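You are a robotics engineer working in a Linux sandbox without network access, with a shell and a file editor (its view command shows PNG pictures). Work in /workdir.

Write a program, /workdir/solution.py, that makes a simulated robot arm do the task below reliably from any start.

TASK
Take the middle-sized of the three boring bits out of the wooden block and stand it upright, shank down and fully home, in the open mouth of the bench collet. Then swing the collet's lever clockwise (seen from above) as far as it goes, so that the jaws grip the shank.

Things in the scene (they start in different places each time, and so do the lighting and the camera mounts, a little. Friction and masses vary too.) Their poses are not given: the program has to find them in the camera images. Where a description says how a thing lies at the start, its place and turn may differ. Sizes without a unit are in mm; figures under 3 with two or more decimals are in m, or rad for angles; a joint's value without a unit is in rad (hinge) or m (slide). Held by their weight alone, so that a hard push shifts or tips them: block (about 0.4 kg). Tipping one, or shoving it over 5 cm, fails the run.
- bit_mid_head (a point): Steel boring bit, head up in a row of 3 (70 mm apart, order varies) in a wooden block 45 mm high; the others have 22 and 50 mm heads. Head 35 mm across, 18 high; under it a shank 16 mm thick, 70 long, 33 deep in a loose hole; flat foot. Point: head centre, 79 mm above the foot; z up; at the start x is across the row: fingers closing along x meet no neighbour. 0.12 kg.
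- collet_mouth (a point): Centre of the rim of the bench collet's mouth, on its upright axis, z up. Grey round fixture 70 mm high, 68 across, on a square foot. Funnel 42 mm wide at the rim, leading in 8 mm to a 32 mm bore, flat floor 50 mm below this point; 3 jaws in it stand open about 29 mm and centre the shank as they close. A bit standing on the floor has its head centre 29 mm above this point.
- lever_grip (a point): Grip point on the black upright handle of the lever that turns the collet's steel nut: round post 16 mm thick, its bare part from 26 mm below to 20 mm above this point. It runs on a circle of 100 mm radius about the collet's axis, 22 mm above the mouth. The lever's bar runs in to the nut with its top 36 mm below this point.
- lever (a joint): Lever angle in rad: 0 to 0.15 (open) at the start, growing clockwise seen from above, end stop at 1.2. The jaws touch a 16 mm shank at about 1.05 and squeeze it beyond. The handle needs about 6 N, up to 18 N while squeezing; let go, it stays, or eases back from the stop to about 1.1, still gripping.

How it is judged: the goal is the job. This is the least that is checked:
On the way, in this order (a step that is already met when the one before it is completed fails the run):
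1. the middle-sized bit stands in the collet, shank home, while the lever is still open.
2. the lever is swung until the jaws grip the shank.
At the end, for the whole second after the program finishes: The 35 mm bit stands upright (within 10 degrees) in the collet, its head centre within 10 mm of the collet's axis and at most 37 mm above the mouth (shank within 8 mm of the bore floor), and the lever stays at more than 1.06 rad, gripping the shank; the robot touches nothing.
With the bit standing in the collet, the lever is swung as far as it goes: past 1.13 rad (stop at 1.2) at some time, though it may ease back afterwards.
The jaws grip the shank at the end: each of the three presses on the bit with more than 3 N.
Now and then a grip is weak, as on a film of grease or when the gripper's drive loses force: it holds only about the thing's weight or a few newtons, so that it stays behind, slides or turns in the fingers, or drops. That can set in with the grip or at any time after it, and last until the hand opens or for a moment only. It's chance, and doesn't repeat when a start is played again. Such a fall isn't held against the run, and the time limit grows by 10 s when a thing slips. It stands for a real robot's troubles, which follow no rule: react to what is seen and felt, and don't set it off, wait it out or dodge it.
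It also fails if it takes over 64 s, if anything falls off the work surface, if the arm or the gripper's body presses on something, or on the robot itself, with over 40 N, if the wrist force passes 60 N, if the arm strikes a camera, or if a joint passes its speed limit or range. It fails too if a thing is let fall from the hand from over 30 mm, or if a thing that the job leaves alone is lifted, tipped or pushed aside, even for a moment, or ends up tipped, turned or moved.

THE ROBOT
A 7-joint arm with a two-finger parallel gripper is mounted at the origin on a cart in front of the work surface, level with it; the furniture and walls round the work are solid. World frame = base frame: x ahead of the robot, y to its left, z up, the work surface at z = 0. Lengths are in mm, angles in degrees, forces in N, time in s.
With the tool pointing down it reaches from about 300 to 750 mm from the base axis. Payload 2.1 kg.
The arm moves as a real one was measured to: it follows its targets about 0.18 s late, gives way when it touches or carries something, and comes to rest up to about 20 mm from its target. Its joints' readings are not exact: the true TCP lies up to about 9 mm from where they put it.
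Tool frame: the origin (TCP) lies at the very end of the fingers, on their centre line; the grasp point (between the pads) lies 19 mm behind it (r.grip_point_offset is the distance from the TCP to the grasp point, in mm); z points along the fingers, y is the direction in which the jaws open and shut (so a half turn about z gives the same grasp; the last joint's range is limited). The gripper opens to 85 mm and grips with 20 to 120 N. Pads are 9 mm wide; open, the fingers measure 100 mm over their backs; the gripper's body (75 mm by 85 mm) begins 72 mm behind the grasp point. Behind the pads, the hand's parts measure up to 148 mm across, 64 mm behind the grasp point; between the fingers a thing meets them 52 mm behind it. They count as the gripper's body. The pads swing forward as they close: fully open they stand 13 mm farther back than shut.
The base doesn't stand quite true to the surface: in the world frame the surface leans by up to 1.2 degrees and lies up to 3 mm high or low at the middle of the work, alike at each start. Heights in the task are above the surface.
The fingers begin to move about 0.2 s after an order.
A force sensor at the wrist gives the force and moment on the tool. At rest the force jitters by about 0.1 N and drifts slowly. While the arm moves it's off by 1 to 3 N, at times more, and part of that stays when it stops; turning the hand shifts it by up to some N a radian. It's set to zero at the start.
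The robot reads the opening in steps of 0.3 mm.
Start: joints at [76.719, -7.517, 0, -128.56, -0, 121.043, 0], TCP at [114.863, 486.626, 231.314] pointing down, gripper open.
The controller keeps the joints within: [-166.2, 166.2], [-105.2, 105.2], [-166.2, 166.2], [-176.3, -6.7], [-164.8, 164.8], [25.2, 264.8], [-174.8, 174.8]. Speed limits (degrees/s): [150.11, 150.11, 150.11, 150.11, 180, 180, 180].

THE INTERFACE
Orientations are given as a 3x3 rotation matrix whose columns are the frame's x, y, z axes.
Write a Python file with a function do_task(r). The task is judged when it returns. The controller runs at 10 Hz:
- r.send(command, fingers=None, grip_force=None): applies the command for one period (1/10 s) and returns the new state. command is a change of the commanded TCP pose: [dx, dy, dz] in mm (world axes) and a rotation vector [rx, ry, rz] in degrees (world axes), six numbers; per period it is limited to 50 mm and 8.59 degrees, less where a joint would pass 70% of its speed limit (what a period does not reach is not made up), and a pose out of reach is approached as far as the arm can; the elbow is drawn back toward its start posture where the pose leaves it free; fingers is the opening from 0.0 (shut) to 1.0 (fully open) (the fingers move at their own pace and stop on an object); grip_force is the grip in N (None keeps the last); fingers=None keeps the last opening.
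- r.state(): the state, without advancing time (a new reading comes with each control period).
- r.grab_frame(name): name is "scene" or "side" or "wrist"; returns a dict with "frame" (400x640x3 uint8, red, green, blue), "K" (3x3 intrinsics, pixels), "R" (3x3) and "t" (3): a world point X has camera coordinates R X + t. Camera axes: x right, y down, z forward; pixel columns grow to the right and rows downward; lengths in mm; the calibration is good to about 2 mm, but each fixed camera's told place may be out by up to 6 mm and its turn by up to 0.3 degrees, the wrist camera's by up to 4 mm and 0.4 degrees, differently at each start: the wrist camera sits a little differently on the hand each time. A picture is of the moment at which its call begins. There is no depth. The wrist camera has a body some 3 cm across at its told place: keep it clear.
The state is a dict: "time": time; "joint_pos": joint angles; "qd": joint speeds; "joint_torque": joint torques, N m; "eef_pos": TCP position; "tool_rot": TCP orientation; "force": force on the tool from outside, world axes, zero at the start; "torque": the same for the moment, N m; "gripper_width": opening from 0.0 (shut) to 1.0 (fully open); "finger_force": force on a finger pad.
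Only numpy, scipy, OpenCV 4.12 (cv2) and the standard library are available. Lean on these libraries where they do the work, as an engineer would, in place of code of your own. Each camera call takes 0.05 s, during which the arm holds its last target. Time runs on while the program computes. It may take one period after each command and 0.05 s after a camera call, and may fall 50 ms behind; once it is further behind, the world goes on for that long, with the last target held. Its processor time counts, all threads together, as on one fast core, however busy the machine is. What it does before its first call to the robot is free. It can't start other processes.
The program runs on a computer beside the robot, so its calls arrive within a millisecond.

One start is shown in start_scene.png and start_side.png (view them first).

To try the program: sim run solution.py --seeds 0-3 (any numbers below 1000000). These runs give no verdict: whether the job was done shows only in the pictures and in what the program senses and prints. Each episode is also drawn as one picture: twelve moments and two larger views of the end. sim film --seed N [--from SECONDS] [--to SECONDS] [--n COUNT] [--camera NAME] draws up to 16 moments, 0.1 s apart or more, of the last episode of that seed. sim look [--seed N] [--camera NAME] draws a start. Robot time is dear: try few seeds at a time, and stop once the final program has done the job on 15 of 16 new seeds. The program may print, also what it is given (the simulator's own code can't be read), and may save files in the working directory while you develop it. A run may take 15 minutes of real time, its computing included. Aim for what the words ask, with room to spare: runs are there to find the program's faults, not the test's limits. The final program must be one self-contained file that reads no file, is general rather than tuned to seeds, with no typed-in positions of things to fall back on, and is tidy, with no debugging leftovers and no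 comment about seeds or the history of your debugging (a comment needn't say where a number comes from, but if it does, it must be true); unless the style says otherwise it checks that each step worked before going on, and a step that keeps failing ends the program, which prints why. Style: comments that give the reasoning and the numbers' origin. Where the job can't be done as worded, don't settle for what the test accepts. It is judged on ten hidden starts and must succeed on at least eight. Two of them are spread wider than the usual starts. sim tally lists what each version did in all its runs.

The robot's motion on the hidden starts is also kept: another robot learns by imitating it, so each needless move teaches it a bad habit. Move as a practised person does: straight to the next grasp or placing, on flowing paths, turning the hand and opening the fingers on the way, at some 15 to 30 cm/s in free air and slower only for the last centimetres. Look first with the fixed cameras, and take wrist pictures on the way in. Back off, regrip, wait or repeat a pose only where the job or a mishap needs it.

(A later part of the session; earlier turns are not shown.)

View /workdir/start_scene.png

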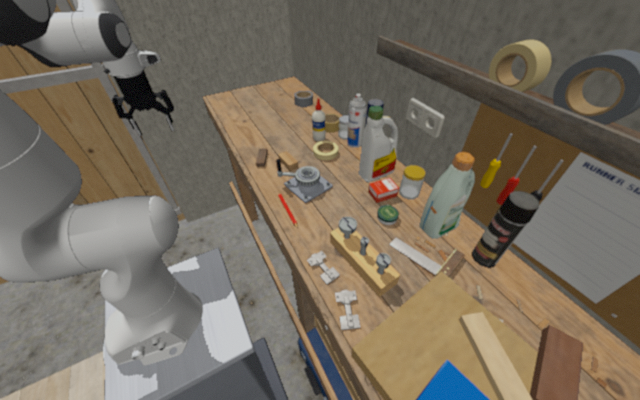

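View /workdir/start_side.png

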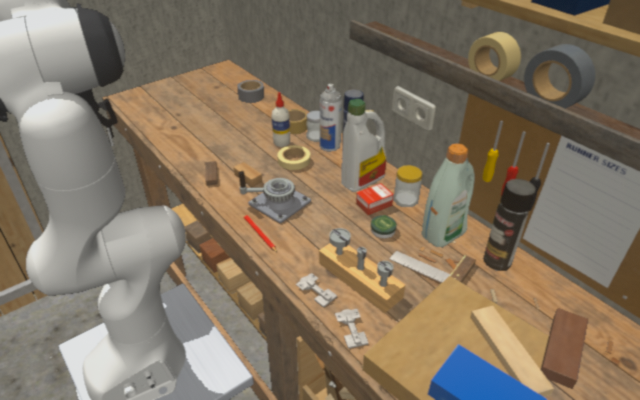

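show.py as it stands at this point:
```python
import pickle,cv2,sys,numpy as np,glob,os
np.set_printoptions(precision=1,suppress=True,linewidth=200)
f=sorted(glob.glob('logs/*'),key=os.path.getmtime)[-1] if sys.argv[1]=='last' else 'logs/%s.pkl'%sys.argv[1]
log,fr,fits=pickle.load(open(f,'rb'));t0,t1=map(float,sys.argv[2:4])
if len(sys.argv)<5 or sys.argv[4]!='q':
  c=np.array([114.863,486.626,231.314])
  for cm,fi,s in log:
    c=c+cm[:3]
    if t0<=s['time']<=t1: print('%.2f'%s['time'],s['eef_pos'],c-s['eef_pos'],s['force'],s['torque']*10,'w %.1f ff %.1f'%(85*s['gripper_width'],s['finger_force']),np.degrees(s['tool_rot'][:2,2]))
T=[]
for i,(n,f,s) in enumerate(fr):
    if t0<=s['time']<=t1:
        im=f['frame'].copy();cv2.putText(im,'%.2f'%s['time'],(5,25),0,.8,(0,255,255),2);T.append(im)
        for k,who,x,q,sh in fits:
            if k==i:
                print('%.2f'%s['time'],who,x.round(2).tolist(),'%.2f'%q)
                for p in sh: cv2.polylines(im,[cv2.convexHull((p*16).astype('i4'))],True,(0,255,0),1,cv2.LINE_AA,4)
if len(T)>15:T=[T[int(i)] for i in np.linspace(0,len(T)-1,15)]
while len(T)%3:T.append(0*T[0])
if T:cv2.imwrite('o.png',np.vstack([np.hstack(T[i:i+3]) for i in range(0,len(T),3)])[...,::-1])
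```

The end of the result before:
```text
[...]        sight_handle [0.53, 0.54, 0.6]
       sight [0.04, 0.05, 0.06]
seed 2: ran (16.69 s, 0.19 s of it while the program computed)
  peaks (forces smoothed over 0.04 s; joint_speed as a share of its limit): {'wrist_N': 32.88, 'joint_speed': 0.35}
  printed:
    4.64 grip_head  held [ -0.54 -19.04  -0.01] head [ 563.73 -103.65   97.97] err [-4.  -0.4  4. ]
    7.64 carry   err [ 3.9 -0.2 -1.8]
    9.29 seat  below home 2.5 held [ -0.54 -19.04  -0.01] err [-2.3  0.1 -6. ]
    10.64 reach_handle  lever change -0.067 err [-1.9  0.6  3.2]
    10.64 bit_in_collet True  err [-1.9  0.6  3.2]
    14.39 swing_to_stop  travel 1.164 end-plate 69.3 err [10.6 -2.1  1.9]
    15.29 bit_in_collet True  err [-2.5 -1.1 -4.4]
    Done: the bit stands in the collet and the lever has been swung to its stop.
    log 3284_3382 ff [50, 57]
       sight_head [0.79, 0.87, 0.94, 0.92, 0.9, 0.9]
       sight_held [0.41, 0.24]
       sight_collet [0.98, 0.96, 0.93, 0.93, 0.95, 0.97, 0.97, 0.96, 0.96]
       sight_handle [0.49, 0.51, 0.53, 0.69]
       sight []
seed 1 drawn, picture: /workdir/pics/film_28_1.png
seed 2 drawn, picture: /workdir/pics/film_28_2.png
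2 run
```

```bash
cd /workdir; python3 show.py 3330_2973 2.0 11.3 | cut -c1-150; cp o.png m0.png;  python3 show.py 3284_3382 9 16 | cut -c1-150
```

View /workdir/m0.png

View /workdir/o.png

```text
2.07 [322.  158.9 226.7] [ 22.  -49.8   5. ] [-0.6 -0.3 -0. ] [-0.6 -0.2 -0.1] w 85.1 ff 0.0 [-0.3  0.2]
2.22 [337.  125.8 224. ] [ 28.8 -52.5   7.7] [ 0.7 -0.2 -1.8] [-0.4 -0.  -0. ] w 79.2 ff 0.0 [-0.4  0.2]
2.37 [352.7  90.9 224.4] [ 35.1 -53.5   3.6] [ 0.2 -0.1  0.3] [-0.7  0.2 -0. ] w 63.9 ff 0.0 [-0.4  0.7]
2.52 [370.   55.6 225.9] [ 39.8 -54.  -11.4] [-1.2 -0.5  2.1] [-1.1  0.5  0.1] w 63.9 ff 0.0 [-0.2  1.4]
2.67 [390.9  21.8 219.5] [ 42.9 -58.4 -24. ] [-0.9 -0.6  2.1] [-1.1  0.6  0. ] w 63.9 ff 0.0 [0.2 2.1]
2.82 [414.  -15.7 203.2] [ 43.8 -58.8 -24.8] [-1.8 -1.7  1.6] [-1.6  0.4  0.1] w 63.9 ff 0.0 [0.7 1.8]
2.97 [436.1 -51.9 183.9] [ 31.  -39.2 -24.4] [-1.7 -1.8 -0.2] [-1.9 -0.  -0. ] w 63.9 ff 0.0 [0.6 1.9]
3.12 [452.  -79.2 165. ] [ 14.9 -13.5 -19.8] [ 0.6 -2.8 -0. ] [-2.1 -0.2 -0.1] w 63.9 ff 0.0 [0.3 1.5]
3.27 [458.  -89.1 147.1] [  7.8  -2.9 -15. ] [-0.6 -0.7 -1.2] [-0.9  0.1  0.1] w 63.9 ff 0.0 [-0.1  0.6]
3.42 [460.4 -90.  134.3] [  6.8  -1.5 -20.7] [-0.1 -0.2  0.5] [-0.4  0.5  0.1] w 63.9 ff 0.0 [-0.5  0.1]
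3.57 [463.5 -88.6 122. ] [  4.7  -2.4 -26.2] [-1.7 -0.7 -1. ] [-0.3  0.2  0.1] w 63.9 ff 0.0 [-0.3  0.1]
3.72 [464.8 -87.9 105.4] [  3.6  -3.  -19. ] [-0.8 -0.5 -0.3] [-0.2  0.3  0.1] w 63.9 ff 0.0 [-0.1  0.1]
3.82 [464.7 -88.4  94.7] [ 3.7 -2.6 -9.8] [-0.2 -0.5 -0.8] [-0.1  0.4  0.1] w 63.9 ff 0.0 [-0.3 -0.1]
3.92 [464.4 -89.3  86.6] [ 3.9 -1.7 -2.1] [-1.8 -0.  -1.3] [-0.1  0.3  0.1] w 63.9 ff 0.0 [-0.5 -0.4]
4.02 [464.1 -90.1  82.3] [ 4.1 -0.7  2. ] [-1.2 -0.3 -0.8] [-0.1  0.3  0.1] w 63.9 ff 0.0 [-0.6 -0.7]
4.12 [464.3 -90.4  81.3] [4.  0.  2.9] [-0.9 -0.1  0.2] [0.1 0.4 0.1] w 63.9 ff 0.0 [-0.6 -0.7]
4.22 [464.8 -90.8  81.2] [3.4 1.  3.1] [-1.1 -0.7 -0.1] [-0.   0.3  0. ] w 63.9 ff 0.0 [-0.5 -0.6]
4.32 [465.3 -91.   81.1] [2.8 1.9 3.3] [-0.8 -0.6 -0.1] [-0.2  0.2  0.1] w 50.7 ff 0.0 [-0.4 -0.5]
4.42 [465.6 -90.9  80.9] [2.4 1.8 3.5] [-0.6 -0.8 -0.3] [-0.8 -0.8  0.1] w 35.8 ff 0.5 [-0.3 -0.4]
4.52 [466.2 -90.6  81.3] [1.9 1.4 3.1] [-1.  -0.7  1.1] [-0.4  0.6  0.1] w 32.3 ff 49.9 [-0.2 -0.3]
4.62 [466.3 -90.4  81.2] [1.7 1.2 3.2] [-1.9 -0.6  3.9] [-0.   3.4  0.1] w 32.3 ff 50.1 [-0.2 -0.2]
4.72 [466.4 -90.3  81.2] [1.7 1.1 4.1] [-2.1 -0.6  3.8] [-0.5  3.7  0.1] w 32.3 ff 50.1 [-0.1 -0.1]
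4.82 [466.4 -90.3  81.2] [1.1 1.7 9.8] [-1.8 -0.5  2.6] [-0.9  3.2  0.2] w 32.3 ff 50.0 [-0.1 -0.1]
4.92 [466.5 -90.2  81.4] [ 0.4  2.2 22.7] [-1.1 -0.7 -1.6] [-0.5  0.6  0. ] w 32.3 ff 49.6 [-0.1 -0. ]
5.02 [467.  -89.3  83.2] [-0.7  1.7 40.7] [-2.  -1.7 -1.9] [-2.6  3.5  0.2] w 32.3 ff 49.7 [0.  0.1]
5.12 [466.1 -88.2  90.3] [-0.5  1.  56.1] [-1.3 -1.5 -3. ] [-3.6  1.6  0.1] w 32.3 ff 49.7 [-0.   0.3]
5.22 [466.1 -88.  106.2] [-0.9  0.8 61.4] [-1.  -1.2 -3.2] [-5.9  1.2  0.2] w 32.3 ff 49.7 [0.  0.4]
5.32 [466.5 -87.3 128.8] [-1.5  2.1 54.5] [-1.8 -1.3 -1. ] [-1.   0.6  0. ] w 32.3 ff 49.9 [0.1 0.7]
5.42 [467.1 -84.6 153.1] [-1.5  6.5 38.5] [-0.8 -1.4 -2. ] [-1.   0.4  0.1] w 32.3 ff 49.8 [0.5 1.1]
5.52 [467.3 -80.1 172.7] [ 0.  15.  21.2] [-1.1 -1.2  1.2] [-1.5  0.6 -0. ] w 32.3 ff 49.9 [1.  1.3]
5.62 [467.4 -71.6 183.8] [ 2.7 24.1 10.3] [-1.3 -0.7 -0.2] [-1.7  0.9 -0. ] w 32.3 ff 49.9 [1.2 1.2]
5.77 [468.7 -51.  187.2] [ 6.7 32.   6.7] [-0.5  0.1 -1.6] [-0.9  0.7 -0.1] w 32.3 ff 49.9 [1.1 0.8]
5.87 [470.  -34.8 187.3] [ 9.7 34.7  6.3] [ 0.5 -0.5 -1. ] [-1.3  0.6 -0.1] w 32.3 ff 49.9 [1.  0.5]
5.97 [471.7 -15.7 187.1] [11.9 34.6  6.4] [-1.5  0.1 -2. ] [-0.6  0.8 -0. ] w 32.3 ff 49.9 [1.  0.3]
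6.07 [474.4   3.7 186.8] [12.7 34.6  6.6] [ 1.4 -0.3  0.6] [-0.5  0.6 -0.2] w 32.3 ff 49.9 [1.  0.3]
6.22 [479.2  30.2 186.4] [13.1 37.2  7.2] [1.  2.7 0.3] [-0.3  0.4 -0.2] w 32.3 ff 49.9 [0.8 0.3]
6.32 [482.5  46.4 186.2] [13.6 40.4  7.6] [ 0.7  1.  -2.3] [-1.4  0.4 -0.2] w 32.3 ff 49.9 [0.7 0.3]
6.42 [486.3  66.3 186.6] [13.5 39.8  7.4] [ 2.   2.9 -0.3] [-0.9  0.2 -0.3] w 32.3 ff 49.9 [0.6 0.2]
6.52 [490.1  87.3 187. ] [13.2 38.3  7. ] [ 1.7  2.1 -1.2] [-0.5  0.1 -0.4] w 32.3 ff 49.9 [0.5 0.2]
6.67 [495.2 116.1 186.9] [13.3 38.7  7.2] [ 1.5  2.9 -0.4] [-0.1  0.  -0.5] w 32.3 ff 49.9 [0.3 0. ]
6.77 [498.4 132.8 186.7] [13.6 41.5  7.4] [ 1.9  2.8 -0.8] [-1.3  0.  -0.5] w 32.3 ff 49.9 [ 0.2 -0.1]
6.87 [502.1 152.6 187. ] [13.5 41.1  7.1] [ 3.4  5.2 -1.3] [-0.7 -0.2 -0.6] w 32.3 ff 49.9 [ 0.2 -0.1]
6.97 [505.7 173.3 187.2] [13.4 40.   6.7] [ 0.4  6.  -0. ] [-0.5 -0.3 -0.8] w 32.3 ff 49.9 [ 0.1 -0.2]
7.12 [510.6 202.2 186.7] [12.8 34.3  2.2] [ 1.1  8.4 -0.1] [ 0.2 -0.5 -0.9] w 32.3 ff 49.9 [-0.  -0.2]
7.27 [515.  225.1 183.6] [10.2 17.7 -6.8] [ 2.2  5.8 -1.1] [ 0.4 -0.7 -1. ] w 32.3 ff 49.9 [-0.2 -0.2]
7.42 [516.5 237.8 174.5] [ 9.5  5.7 -9.5] [ 1.8  7.3 -1.3] [ 0.6 -0.9 -1. ] w 32.3 ff 49.9 [-0.7 -0.4]
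7.57 [516.3 239.4 162.1] [11.2  4.4 -0.6] [ 1.3  6.4 -1.9] [-0.6 -1.1 -1.1] w 32.3 ff 49.9 [-1.5 -0.7]
7.72 [517.1 239.8 153.5] [12.8  5.4  8.1] [ 2.1  6.8 -1.4] [-0.6 -1.2 -1.1] w 32.3 ff 49.9 [-1.7 -0.8]
7.87 [519.2 240.8 152.1] [12.8  5.9 10.3] [ 1.5  7.1 -1.6] [-0.3 -1.1 -1.1] w 32.3 ff 49.9 [-1.6 -0.7]
8.02 [521.7 241.9 154.2] [11.8  6.   9.1] [ 1.7  7.4 -0.7] [-0.3 -1.1 -1.1] w 32.3 ff 49.9 [-1.3 -0.6]
8.17 [523.7 243.1 155.9] [10.8  5.6  7.8] [ 2.   6.9 -1.2] [-0.6 -1.1 -1.1] w 32.3 ff 49.9 [-1.  -0.4]
8.32 [524.7 244.3 156.7] [10.3  5.   5.8] [ 1.3  6.8 -1.2] [-0.5 -0.9 -1.1] w 32.3 ff 49.9 [-0.9 -0.1]
8.42 [525.2 244.9 156.6] [10.1  4.7  1.5] [ 1.7  6.9 -0.7] [-0.6 -0.8 -1.1] w 32.3 ff 49.9 [-0.8 -0. ]
8.52 [525.9 245.8 155.4] [ 9.5  3.9 -5. ] [ 1.1  7.  -0.6] [-0.6 -0.7 -1.1] w 32.3 ff 49.9 [-0.8  0.2]
8.62 [527.1 246.8 151.9] [  8.3   2.8 -11.5] [ 1.7  7.6 -1.2] [-0.6 -0.7 -1.1] w 32.3 ff 49.9 [-0.7  0.3]
8.72 [528.7 247.7 145.4] [  6.3   1.5 -15.3] [ 1.5  6.9 -1.1] [-0.6 -0.8 -1.1] w 32.3 ff 49.9 [-0.7  0.4]
8.82 [530.2 248.4 135.8] [  4.1   0.3 -16.1] [ 2.   6.2 -0.8] [-0.5 -0.9 -1.1] w 32.3 ff 49.9 [-0.7  0.5]
8.92 [530.7 248.5 124.4] [  2.4  -0.6 -14.7] [ 0.6  7.4 -1.7] [-0.6 -1.1 -1.1] w 32.3 ff 49.9 [-0.8  0.5]
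9.02 [530.3 248.2 112.7] [  1.6  -1.  -11.4] [ 1.6  6.3 -2.3] [-0.7 -1.  -1. ] w 32.3 ff 49.9 [-0.9  0.4]
9.12 [529.3 247.6 102.1] [ 2.6 -0.4 -6.8] [ 1.5  6.8 -1.1] [-0.7 -0.9 -1. ] w 32.3 ff 49.9 [-1.   0.4]
9.22 [528.3 247.1  93.6] [ 3.5  0.  -2.4] [ 2.   7.1 -1. ] [-0.7 -0.8 -1.1] w 32.3 ff 49.9 [-1.   0.4]
9.32 [527.9 246.9  87.7] [4.  0.3 0.4] [ 1.7  7.2 -1.8] [-0.7 -0.8 -1.1] w 32.3 ff 49.9 [-1.1  0.4]
9.42 [527.8 246.9  84. ] [4.1 0.3 0.9] [-0.7  6.4 10.5] [-1.7  5.5 -0.9] w 32.3 ff 51.5 [-1.1  0.4]
9.52 [528.6 247.1  84. ] [3.2 0.  2. ] [1.5 6.7 1.5] [-1.3  0.6 -1. ] w 32.3 ff 50.2 [-0.9  0.4]
9.62 [528.7 247.1  84. ] [3.2 0.1 5.5] [1.4 6.8 1.5] [-1.5  1.  -1. ] w 32.3 ff 50.2 [-0.9  0.5]
9.72 [528.7 247.1  84. ] [3.2 0.  6.7] [2.1 6.9 0.4] [-0.5 -0.8 -1.1] w 45.9 ff 0.0 [-0.9  0.5]
9.82 [528.7 247.1  84. ] [2.5 0.3 6.9] [1.8 7.  0.3] [-0.6 -0.5 -1.1] w 60.8 ff 0.0 [-0.9  0.5]
9.92 [528.7 247.1  84. ] [-2.7  1.7  8.1] [ 1.6  6.8 -0. ] [-0.5 -0.6 -1.1] w 63.9 ff 0.0 [-0.9  0.5]
10.02 [528.6 247.1  83.9] [-13.5   5.5  10.4] [ 2.   7.1 -0. ] [-0.6 -1.1 -1.1] w 63.9 ff 0.0 [-0.9  0.5]
10.17 [523.9 248.9  83.8] [-33.6  13.3  12.4] [2.5 7.  1. ] [-0.8 -1.5 -1.1] w 63.9 ff 0.0 [-1.   0.4]
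10.32 [508.  257.2  84.3] [-44.4  15.9  12. ] [3.5 5.6 0.1] [-0.6 -1.2 -1.2] w 63.9 ff 0.0 [-1.   0.5]
10.47 [481.8 271.3  85.5] [-39.5  10.4  10.9] [1.8 6.9 0.1] [-0.2 -0.5 -1.1] w 63.9 ff 0.0 [-0.9  0.6]
10.62 [455.  284.   86.8] [-21.6   1.4   9.7] [ 1.9  7.6 -0.7] [ 0.1  0.1 -1.1] w 63.9 ff 0.0 [-0.8  0.7]
10.77 [438.  289.2  88. ] [-4.4 -1.7  8.5] [ 0.2  7.9 -0.4] [-0.1  0.2 -1.1] w 63.9 ff 0.0 [-0.7  0.7]
10.92 [433.6 288.9  88.9] [4.  6.  7.7] [1.7 6.9 0.1] [-1.  -0.4 -1.1] w 63.9 ff 0.0 [-0.6  0.7]
11.07 [433.7 290.4  89.2] [6.4 9.5 7.6] [1.2 6.7 0.6] [-0.7 -0.7 -1. ] w 63.9 ff 0.0 [-0.5  0.8]
11.17 [432.9 293.   89.7] [7.3 7.4 7.2] [ 2.1  5.9 -0. ] [-0.8 -0.5 -1. ] w 63.9 ff 0.0 [-0.4  0.9]
2.52 sight_head [471.5, -93.54, 96.34] 0.69
2.67 sight_head [468.63, -92.15, 98.54] 0.89
2.82 sight_head [467.09, -91.29, 98.1] 0.90
2.97 sight_head [465.14, -90.49, 98.46] 0.92
3.12 sight_head [464.49, -89.56, 95.71] 0.91
3.27 sight_head [464.16, -88.6, 95.71] 0.90
3.42 sight_head [464.09, -88.29, 96.46] 0.91
3.57 sight_head [464.02, -87.79, 96.69] 0.89
5.62 sight_held [3.42, -16.15, -0.02] 0.54
6.07 sight_held [3.72, -15.68, -0.02] 0.52
6.52 sight_held [3.69, -15.71, -0.02] 0.38
6.97 sight_collet [521.33, 246.85, 72.34, 0.23] 0.88
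7.12 sight_collet [521.96, 246.33, 73.43, 0.23] 0.83
7.27 sight_collet [522.5, 246.02, 72.89, 0.23] 0.92
7.42 sight_collet [522.72, 246.11, 73.07, 0.23] 0.92
7.57 sight_collet [522.63, 246.55, 72.99, 0.23] 0.92
7.72 sight_collet [522.54, 246.85, 72.75, 0.23] 0.94
7.87 sight_collet [522.51, 246.81, 72.72, 0.23] 0.94
8.02 sight_collet [522.49, 246.77, 72.75, 0.23] 0.93
8.17 sight_collet [522.49, 246.71, 72.87, 0.23] 0.94
10.62 sight_handle [2.56, 1.57] 0.53
10.77 sight_handle [2.56, 2.52] 0.54
10.92 sight_handle [2.56, 2.86] 0.60
9.09 [499.7 184.8  82.3] [ 4.8 -5.1 -2.1] [-1.   0.7  3.9] [-2.2  3.8  0.3] w 32.7 ff 50.3 [-0.4  0.6]
9.19 [499.8 184.8  82.3] [ 4.6 -5.1  3.3] [-0.6  1.2  3. ] [-1.8  3.2  0.3] w 32.7 ff 50.3 [-0.4  0.6]
9.29 [499.7 184.8  82. ] [ 4.8 -5.1  5.4] [ 0.2  1.4 -0.2] [-0.9 -0.1  0.2] w 45.9 ff 0.0 [-0.4  0.6]
9.39 [499.7 184.8  82. ] [ 4.4 -4.5  5.8] [0.5 1.5 0.5] [-0.9 -0.2  0.2] w 60.8 ff 0.0 [-0.4  0.6]
9.49 [499.7 184.8  82. ] [ 1.2 -0.7  7.8] [ 0.1  1.4 -0.1] [-0.9 -0.2  0.2] w 63.9 ff 0.0 [-0.4  0.6]
9.59 [499.6 184.9  82. ] [-5.3  8.  11.4] [ 0.1  0.8 -0.2] [-1.3 -0.3  0.1] w 63.9 ff 0.0 [-0.4  0.6]
9.74 [498.  190.2  82.7] [-18.3  23.3  13.6] [ 1.2  0.4 -0.6] [-1.6 -0.4  0.2] w 63.9 ff 0.0 [-0.4  0.7]
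9.89 [490.2 207.1  84.8] [-26.4  28.9  11.7] [ 0.7  0.8 -0.5] [-1.2 -0.6  0.2] w 63.9 ff 0.0 [-0.3  0.7]
10.04 [474.4 231.9  86.8] [-23.3  22.1   9.8] [-0.2  2.6  1.1] [-0.5 -0.   0.3] w 63.9 ff 0.0 [-0.2  0.6]
10.19 [457.6 254.5  87.8] [-11.8   6.9   8.9] [-1.2  1.6 -0.1] [0.1 0.4 0.2] w 63.9 ff 0.0 [-0.2  0.3]
10.34 [447.5 266.4  88.1] [-0.9 -3.6  8.6] [-0.6  2.3  0.3] [-0.1  0.4  0.2] w 63.9 ff 0.0 [-0.2  0.2]
10.49 [446.  268.   88.3] [ 3.5 -3.7  8.7] [-0.1  1.2 -0.3] [-0.8 -0.3  0.2] w 63.9 ff 0.0 [-0.2  0.1]
10.64 [446.  267.9  88.3] [ 3.  -3.6  9.4] [ 0.5  1.5 -0.4] [-0.7 -0.1  0.2] w 63.9 ff 0.0 [-0.2  0.1]
10.79 [446.1 267.8  88.3] [ 2.5 -3.3  9.9] [ 0.1  1.2 -0. ] [-0.8 -0.1  0.2] w 63.9 ff 0.0 [-0.2  0.1]
10.89 [446.2 267.6  88.3] [ 2.4 -2.7 10.7] [0.2 1.1 0.4] [-0.7 -0.1  0.1] w 63.9 ff 0.0 [-0.2  0.1]
10.99 [446.4 267.5  88.6] [ 2.2 -2.  11.1] [ 0.7  1.  -0.2] [-0.7 -0.2  0.2] w 50.7 ff 0.0 [-0.1  0.1]
11.09 [446.6 267.7  89.2] [ 2.  -2.2 10.6] [0.  1.3 0. ] [-0.7 -0.1  0.2] w 35.8 ff 0.0 [-0.1  0.1]
11.19 [446.7 268.2  89.8] [ 1.9 -2.7 10. ] [0.2 1.2 0.3] [-0.7 -0.1  0.1] w 20.8 ff 0.0 [-0.   0.1]
11.29 [447.2 268.7  90.4] [ 1.5 -3.2  9.4] [-0.6  2.  -1.5] [-0.2  2.7  0.2] w 10.8 ff 57.3 [0.1 0.1]
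11.39 [447.1 268.7  90.4] [ 1.5 -3.2  9.4] [-0.1  1.4 -0.5] [-1.6  1.3  0.2] w 10.8 ff 57.7 [0.1 0.1]
11.49 [447.1 268.7  90.4] [ 2.2 -2.7  9.4] [-0.3  1.5 -0.5] [-1.6  1.6  0.2] w 10.8 ff 57.8 [0.1 0.1]
11.59 [447.1 268.7  90.4] [7.1 0.  9.4] [-0.1  1.5 -0.1] [-1.6  2.3  0.4] w 10.8 ff 57.7 [0.2 0.1]
11.69 [447.2 268.7  90.4] [18.4  5.5  9.4] [-1.6  0.5  0. ] [-3.7  6.   1.4] w 10.8 ff 57.5 [0.2 0.1]
11.79 [447.5 268.8  90.5] [29.2  9.2  9.3] [-3.3  0.1 -1.9] [-4.5  9.8  3.4] w 10.8 ff 56.6 [0.1 0. ]
11.89 [451.1 270.9  90.5] [34.5  8.8  9.3] [-4.   0.1 -2.2] [-1.9 11.3  3.3] w 10.8 ff 55.9 [ 0.1 -0. ]
11.99 [458.  274.4  90.5] [36.7  6.1  9.3] [-5.   1.1 -0.8] [-0.4 13.7  2.5] w 10.8 ff 55.9 [ 0.1 -0. ]
12.09 [465.9 277.6  90.4] [37.8  2.9  9.4] [-6.1  2.6 -1.5] [ 2.3 15.6  1.8] w 10.8 ff 55.8 [ 0.2 -0.1]
12.19 [474.3 280.1  90.4] [38.5 -0.3  9.4] [-5.1  2.  -1. ] [ 5.1 17.1  1.1] w 10.8 ff 55.6 [ 0.2 -0.2]
12.29 [483.  281.8  90.4] [38.8 -3.6  9.4] [-6.2  2.8 -1.5] [ 8.2 18.1  0.7] w 10.8 ff 55.5 [ 0.3 -0.3]
12.39 [491.7 282.7  90.4] [38.9 -6.9  9.4] [-6.4  4.2 -1.2] [ 9.4 18.1  0.3] w 10.8 ff 55.5 [ 0.4 -0.3]
12.49 [500.5 282.8  90.4] [ 38.6 -10.2   9.4] [-6.   2.9 -1.8] [11.3 17.9  0. ] w 10.8 ff 55.4 [ 0.5 -0.2]
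12.59 [509.4 282.1  90.3] [ 37.9 -13.4   9.5] [-6.8  3.9 -2.4] [12.8 17.6 -0.4] w 10.8 ff 55.3 [ 0.5 -0.1]
12.69 [518.1 280.5  90.3] [ 36.4 -16.1   9.5] [-6.6  4.7 -0.8] [14.1 17.1 -0.8] w 10.8 ff 55.7 [0.6 0.1]
12.79 [526.5 278.2  90.4] [ 33.7 -17.6   9.4] [-6.   6.5 -0.9] [15.  16.7 -1.3] w 10.8 ff 55.9 [0.7 0.1]
12.89 [533.7 275.4  90.4] [ 31.4 -18.1   9.4] [-7.3  7.  -1.8] [15.6 17.  -1.8] w 10.8 ff 55.6 [0.7 0.2]
12.99 [538.9 273.   90.4] [ 32.  -19.1   9.4] [-8.6  5.9 -0.1] [17.1 22.3 -1.9] w 10.8 ff 55.6 [0.7 0.2]
13.09 [540.8 271.9  90.5] [ 37.4 -22.3   9.3] [-10.6   6.8  -0.7] [17.1 25.5 -1.6] w 10.8 ff 56.1 [0.3 0.2]
13.19 [542.3 271.   90.5] [ 43.7 -25.8   9.3] [-12.6   6.6  -0.7] [18.6 30.1 -2.1] w 10.8 ff 56.5 [-0.   0.1]
13.29 [544.3 269.7  90.6] [ 49.5 -29.    9.2] [-15.    8.6   0.9] [20.  36.9 -2.4] w 10.8 ff 55.7 [-0.4  0.1]
13.39 [547.  267.7  90.7] [ 54.6 -31.5   9.1] [-16.5   9.1   0.2] [24.2 41.6 -1.9] w 10.8 ff 52.3 [-0.9  0.1]
13.49 [548.8 266.3  90.8] [ 60.6 -34.6   9. ] [-20.6   9.7   2. ] [24.6 50.5 -1.4] w 10.8 ff 52.7 [-1.5  0.1]
13.59 [549.  265.9  90.9] [ 68.3 -38.8   8.9] [-24.6  11.1   1.3] [30.2 58.7 -1.1] w 10.8 ff 53.7 [-2.3  0.1]
13.69 [549.2 265.6  90.9] [ 75.9 -43.    8.9] [-27.   12.5   2.6] [32.5 67.1 -0.8] w 10.8 ff 55.3 [-3.   0.1]
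13.79 [549.2 265.4  90.9] [ 73.4 -41.3   8.9] [-29.9  12.9   3.6] [34.6 74.3 -0.9] w 10.8 ff 57.1 [-3.9  0.1]
13.89 [549.1 265.4  90.8] [ 59.6 -33.3   9. ] [-29.   12.5   4.1] [31.8 71.4 -0.7] w 10.8 ff 58.2 [-4.4  0.2]
13.99 [548.7 265.7  90.7] [ 36.6 -20.    9.1] [-25.6   8.4   5.8] [20.1 61.8 -0. ] w 10.8 ff 58.6 [-4.4  0.2]
14.09 [548.  266.2  90.7] [17.4 -9.1  9.1] [-17.2   3.5   5.3] [ 8.  40.2  1.1] w 10.8 ff 57.9 [-4.2  0.2]
14.19 [547.6 266.8  90.6] [10.4 -5.3  9.2] [-10.8  -0.2   3. ] [-2.4 19.2  2.1] w 10.8 ff 55.3 [-3.  -0.1]
14.29 [547.5 267.2  90.6] [10.2 -5.5  9.2] [-6.6 -1.2  0.4] [-4.5  9.6  2.6] w 10.8 ff 53.5 [-1.6 -0.4]
14.39 [546.5 267.1  89.6] [11.2 -5.4 10.2] [-3.5 -2.5 -0.9] [-4.6  7.4  0.5] w 24.0 ff 1.1 [-1.  -0.4]
14.49 [550.8 266.2  90.3] [ 6.9 -4.5 10.3] [ 0.3 -0.8  0.4] [ 0.2 -0.4 -0.2] w 38.9 ff 0.0 [-0.3 -0.2]
14.59 [554.5 265.6  91.3] [ 4.3 -4.  14.7] [-1.9 -0.2  0. ] [0.4 4.7 0.2] w 45.2 ff 1.0 [ 0.3 -0. ]
14.69 [554.6 265.6  91.6] [ 4.4 -3.9 25.4] [-2.2 -0.3 -2. ] [0.7 5.8 0.3] w 45.2 ff 1.0 [0.3 0. ]
14.79 [555.  266.   93.7] [ 4.2 -4.1 37.9] [-3.4  0.2 -3.1] [2.4 6.5 0.1] w 45.2 ff 1.2 [0.5 0.1]
14.89 [555.3 266.4 100.6] [ 3.9 -4.6 44.4] [-1.7  0.3 -2.7] [1.5 3.7 0. ] w 45.2 ff 0.7 [0.6 0.2]
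14.99 [556.4 267.2 114.1] [ 2.9 -5.4 39.2] [-1.7 -1.5 -0.6] [-0.2  0.4 -0.2] w 45.2 ff 0.0 [0.8 0.3]
15.09 [558.1 267.9 131. ] [ 0.9 -6.5 25.1] [-1.9  0.2  1. ] [-0.   0.2 -0.2] w 45.2 ff 0.0 [1.1 0.5]
15.19 [558.5 267.9 144.3] [-0.2 -6.9 12.1] [-0.4  0.5  0.4] [-0.1  0.3 -0.1] w 45.2 ff 0.0 [1.2 0.6]
15.29 [557.9 267.1 150.3] [-0.4 -6.6  5.9] [-0.8 -0.8  1.3] [-0.1  0.4 -0.1] w 45.2 ff 0.0 [1.1 0.5]
10.19 sight_handle [2.11, 2.43] 0.49
10.34 sight_handle [2.12, 3.62] 0.51
10.49 sight_handle [2.11, 3.24] 0.53
15.29 sight_handle [1.09, 1.67] 0.69
```

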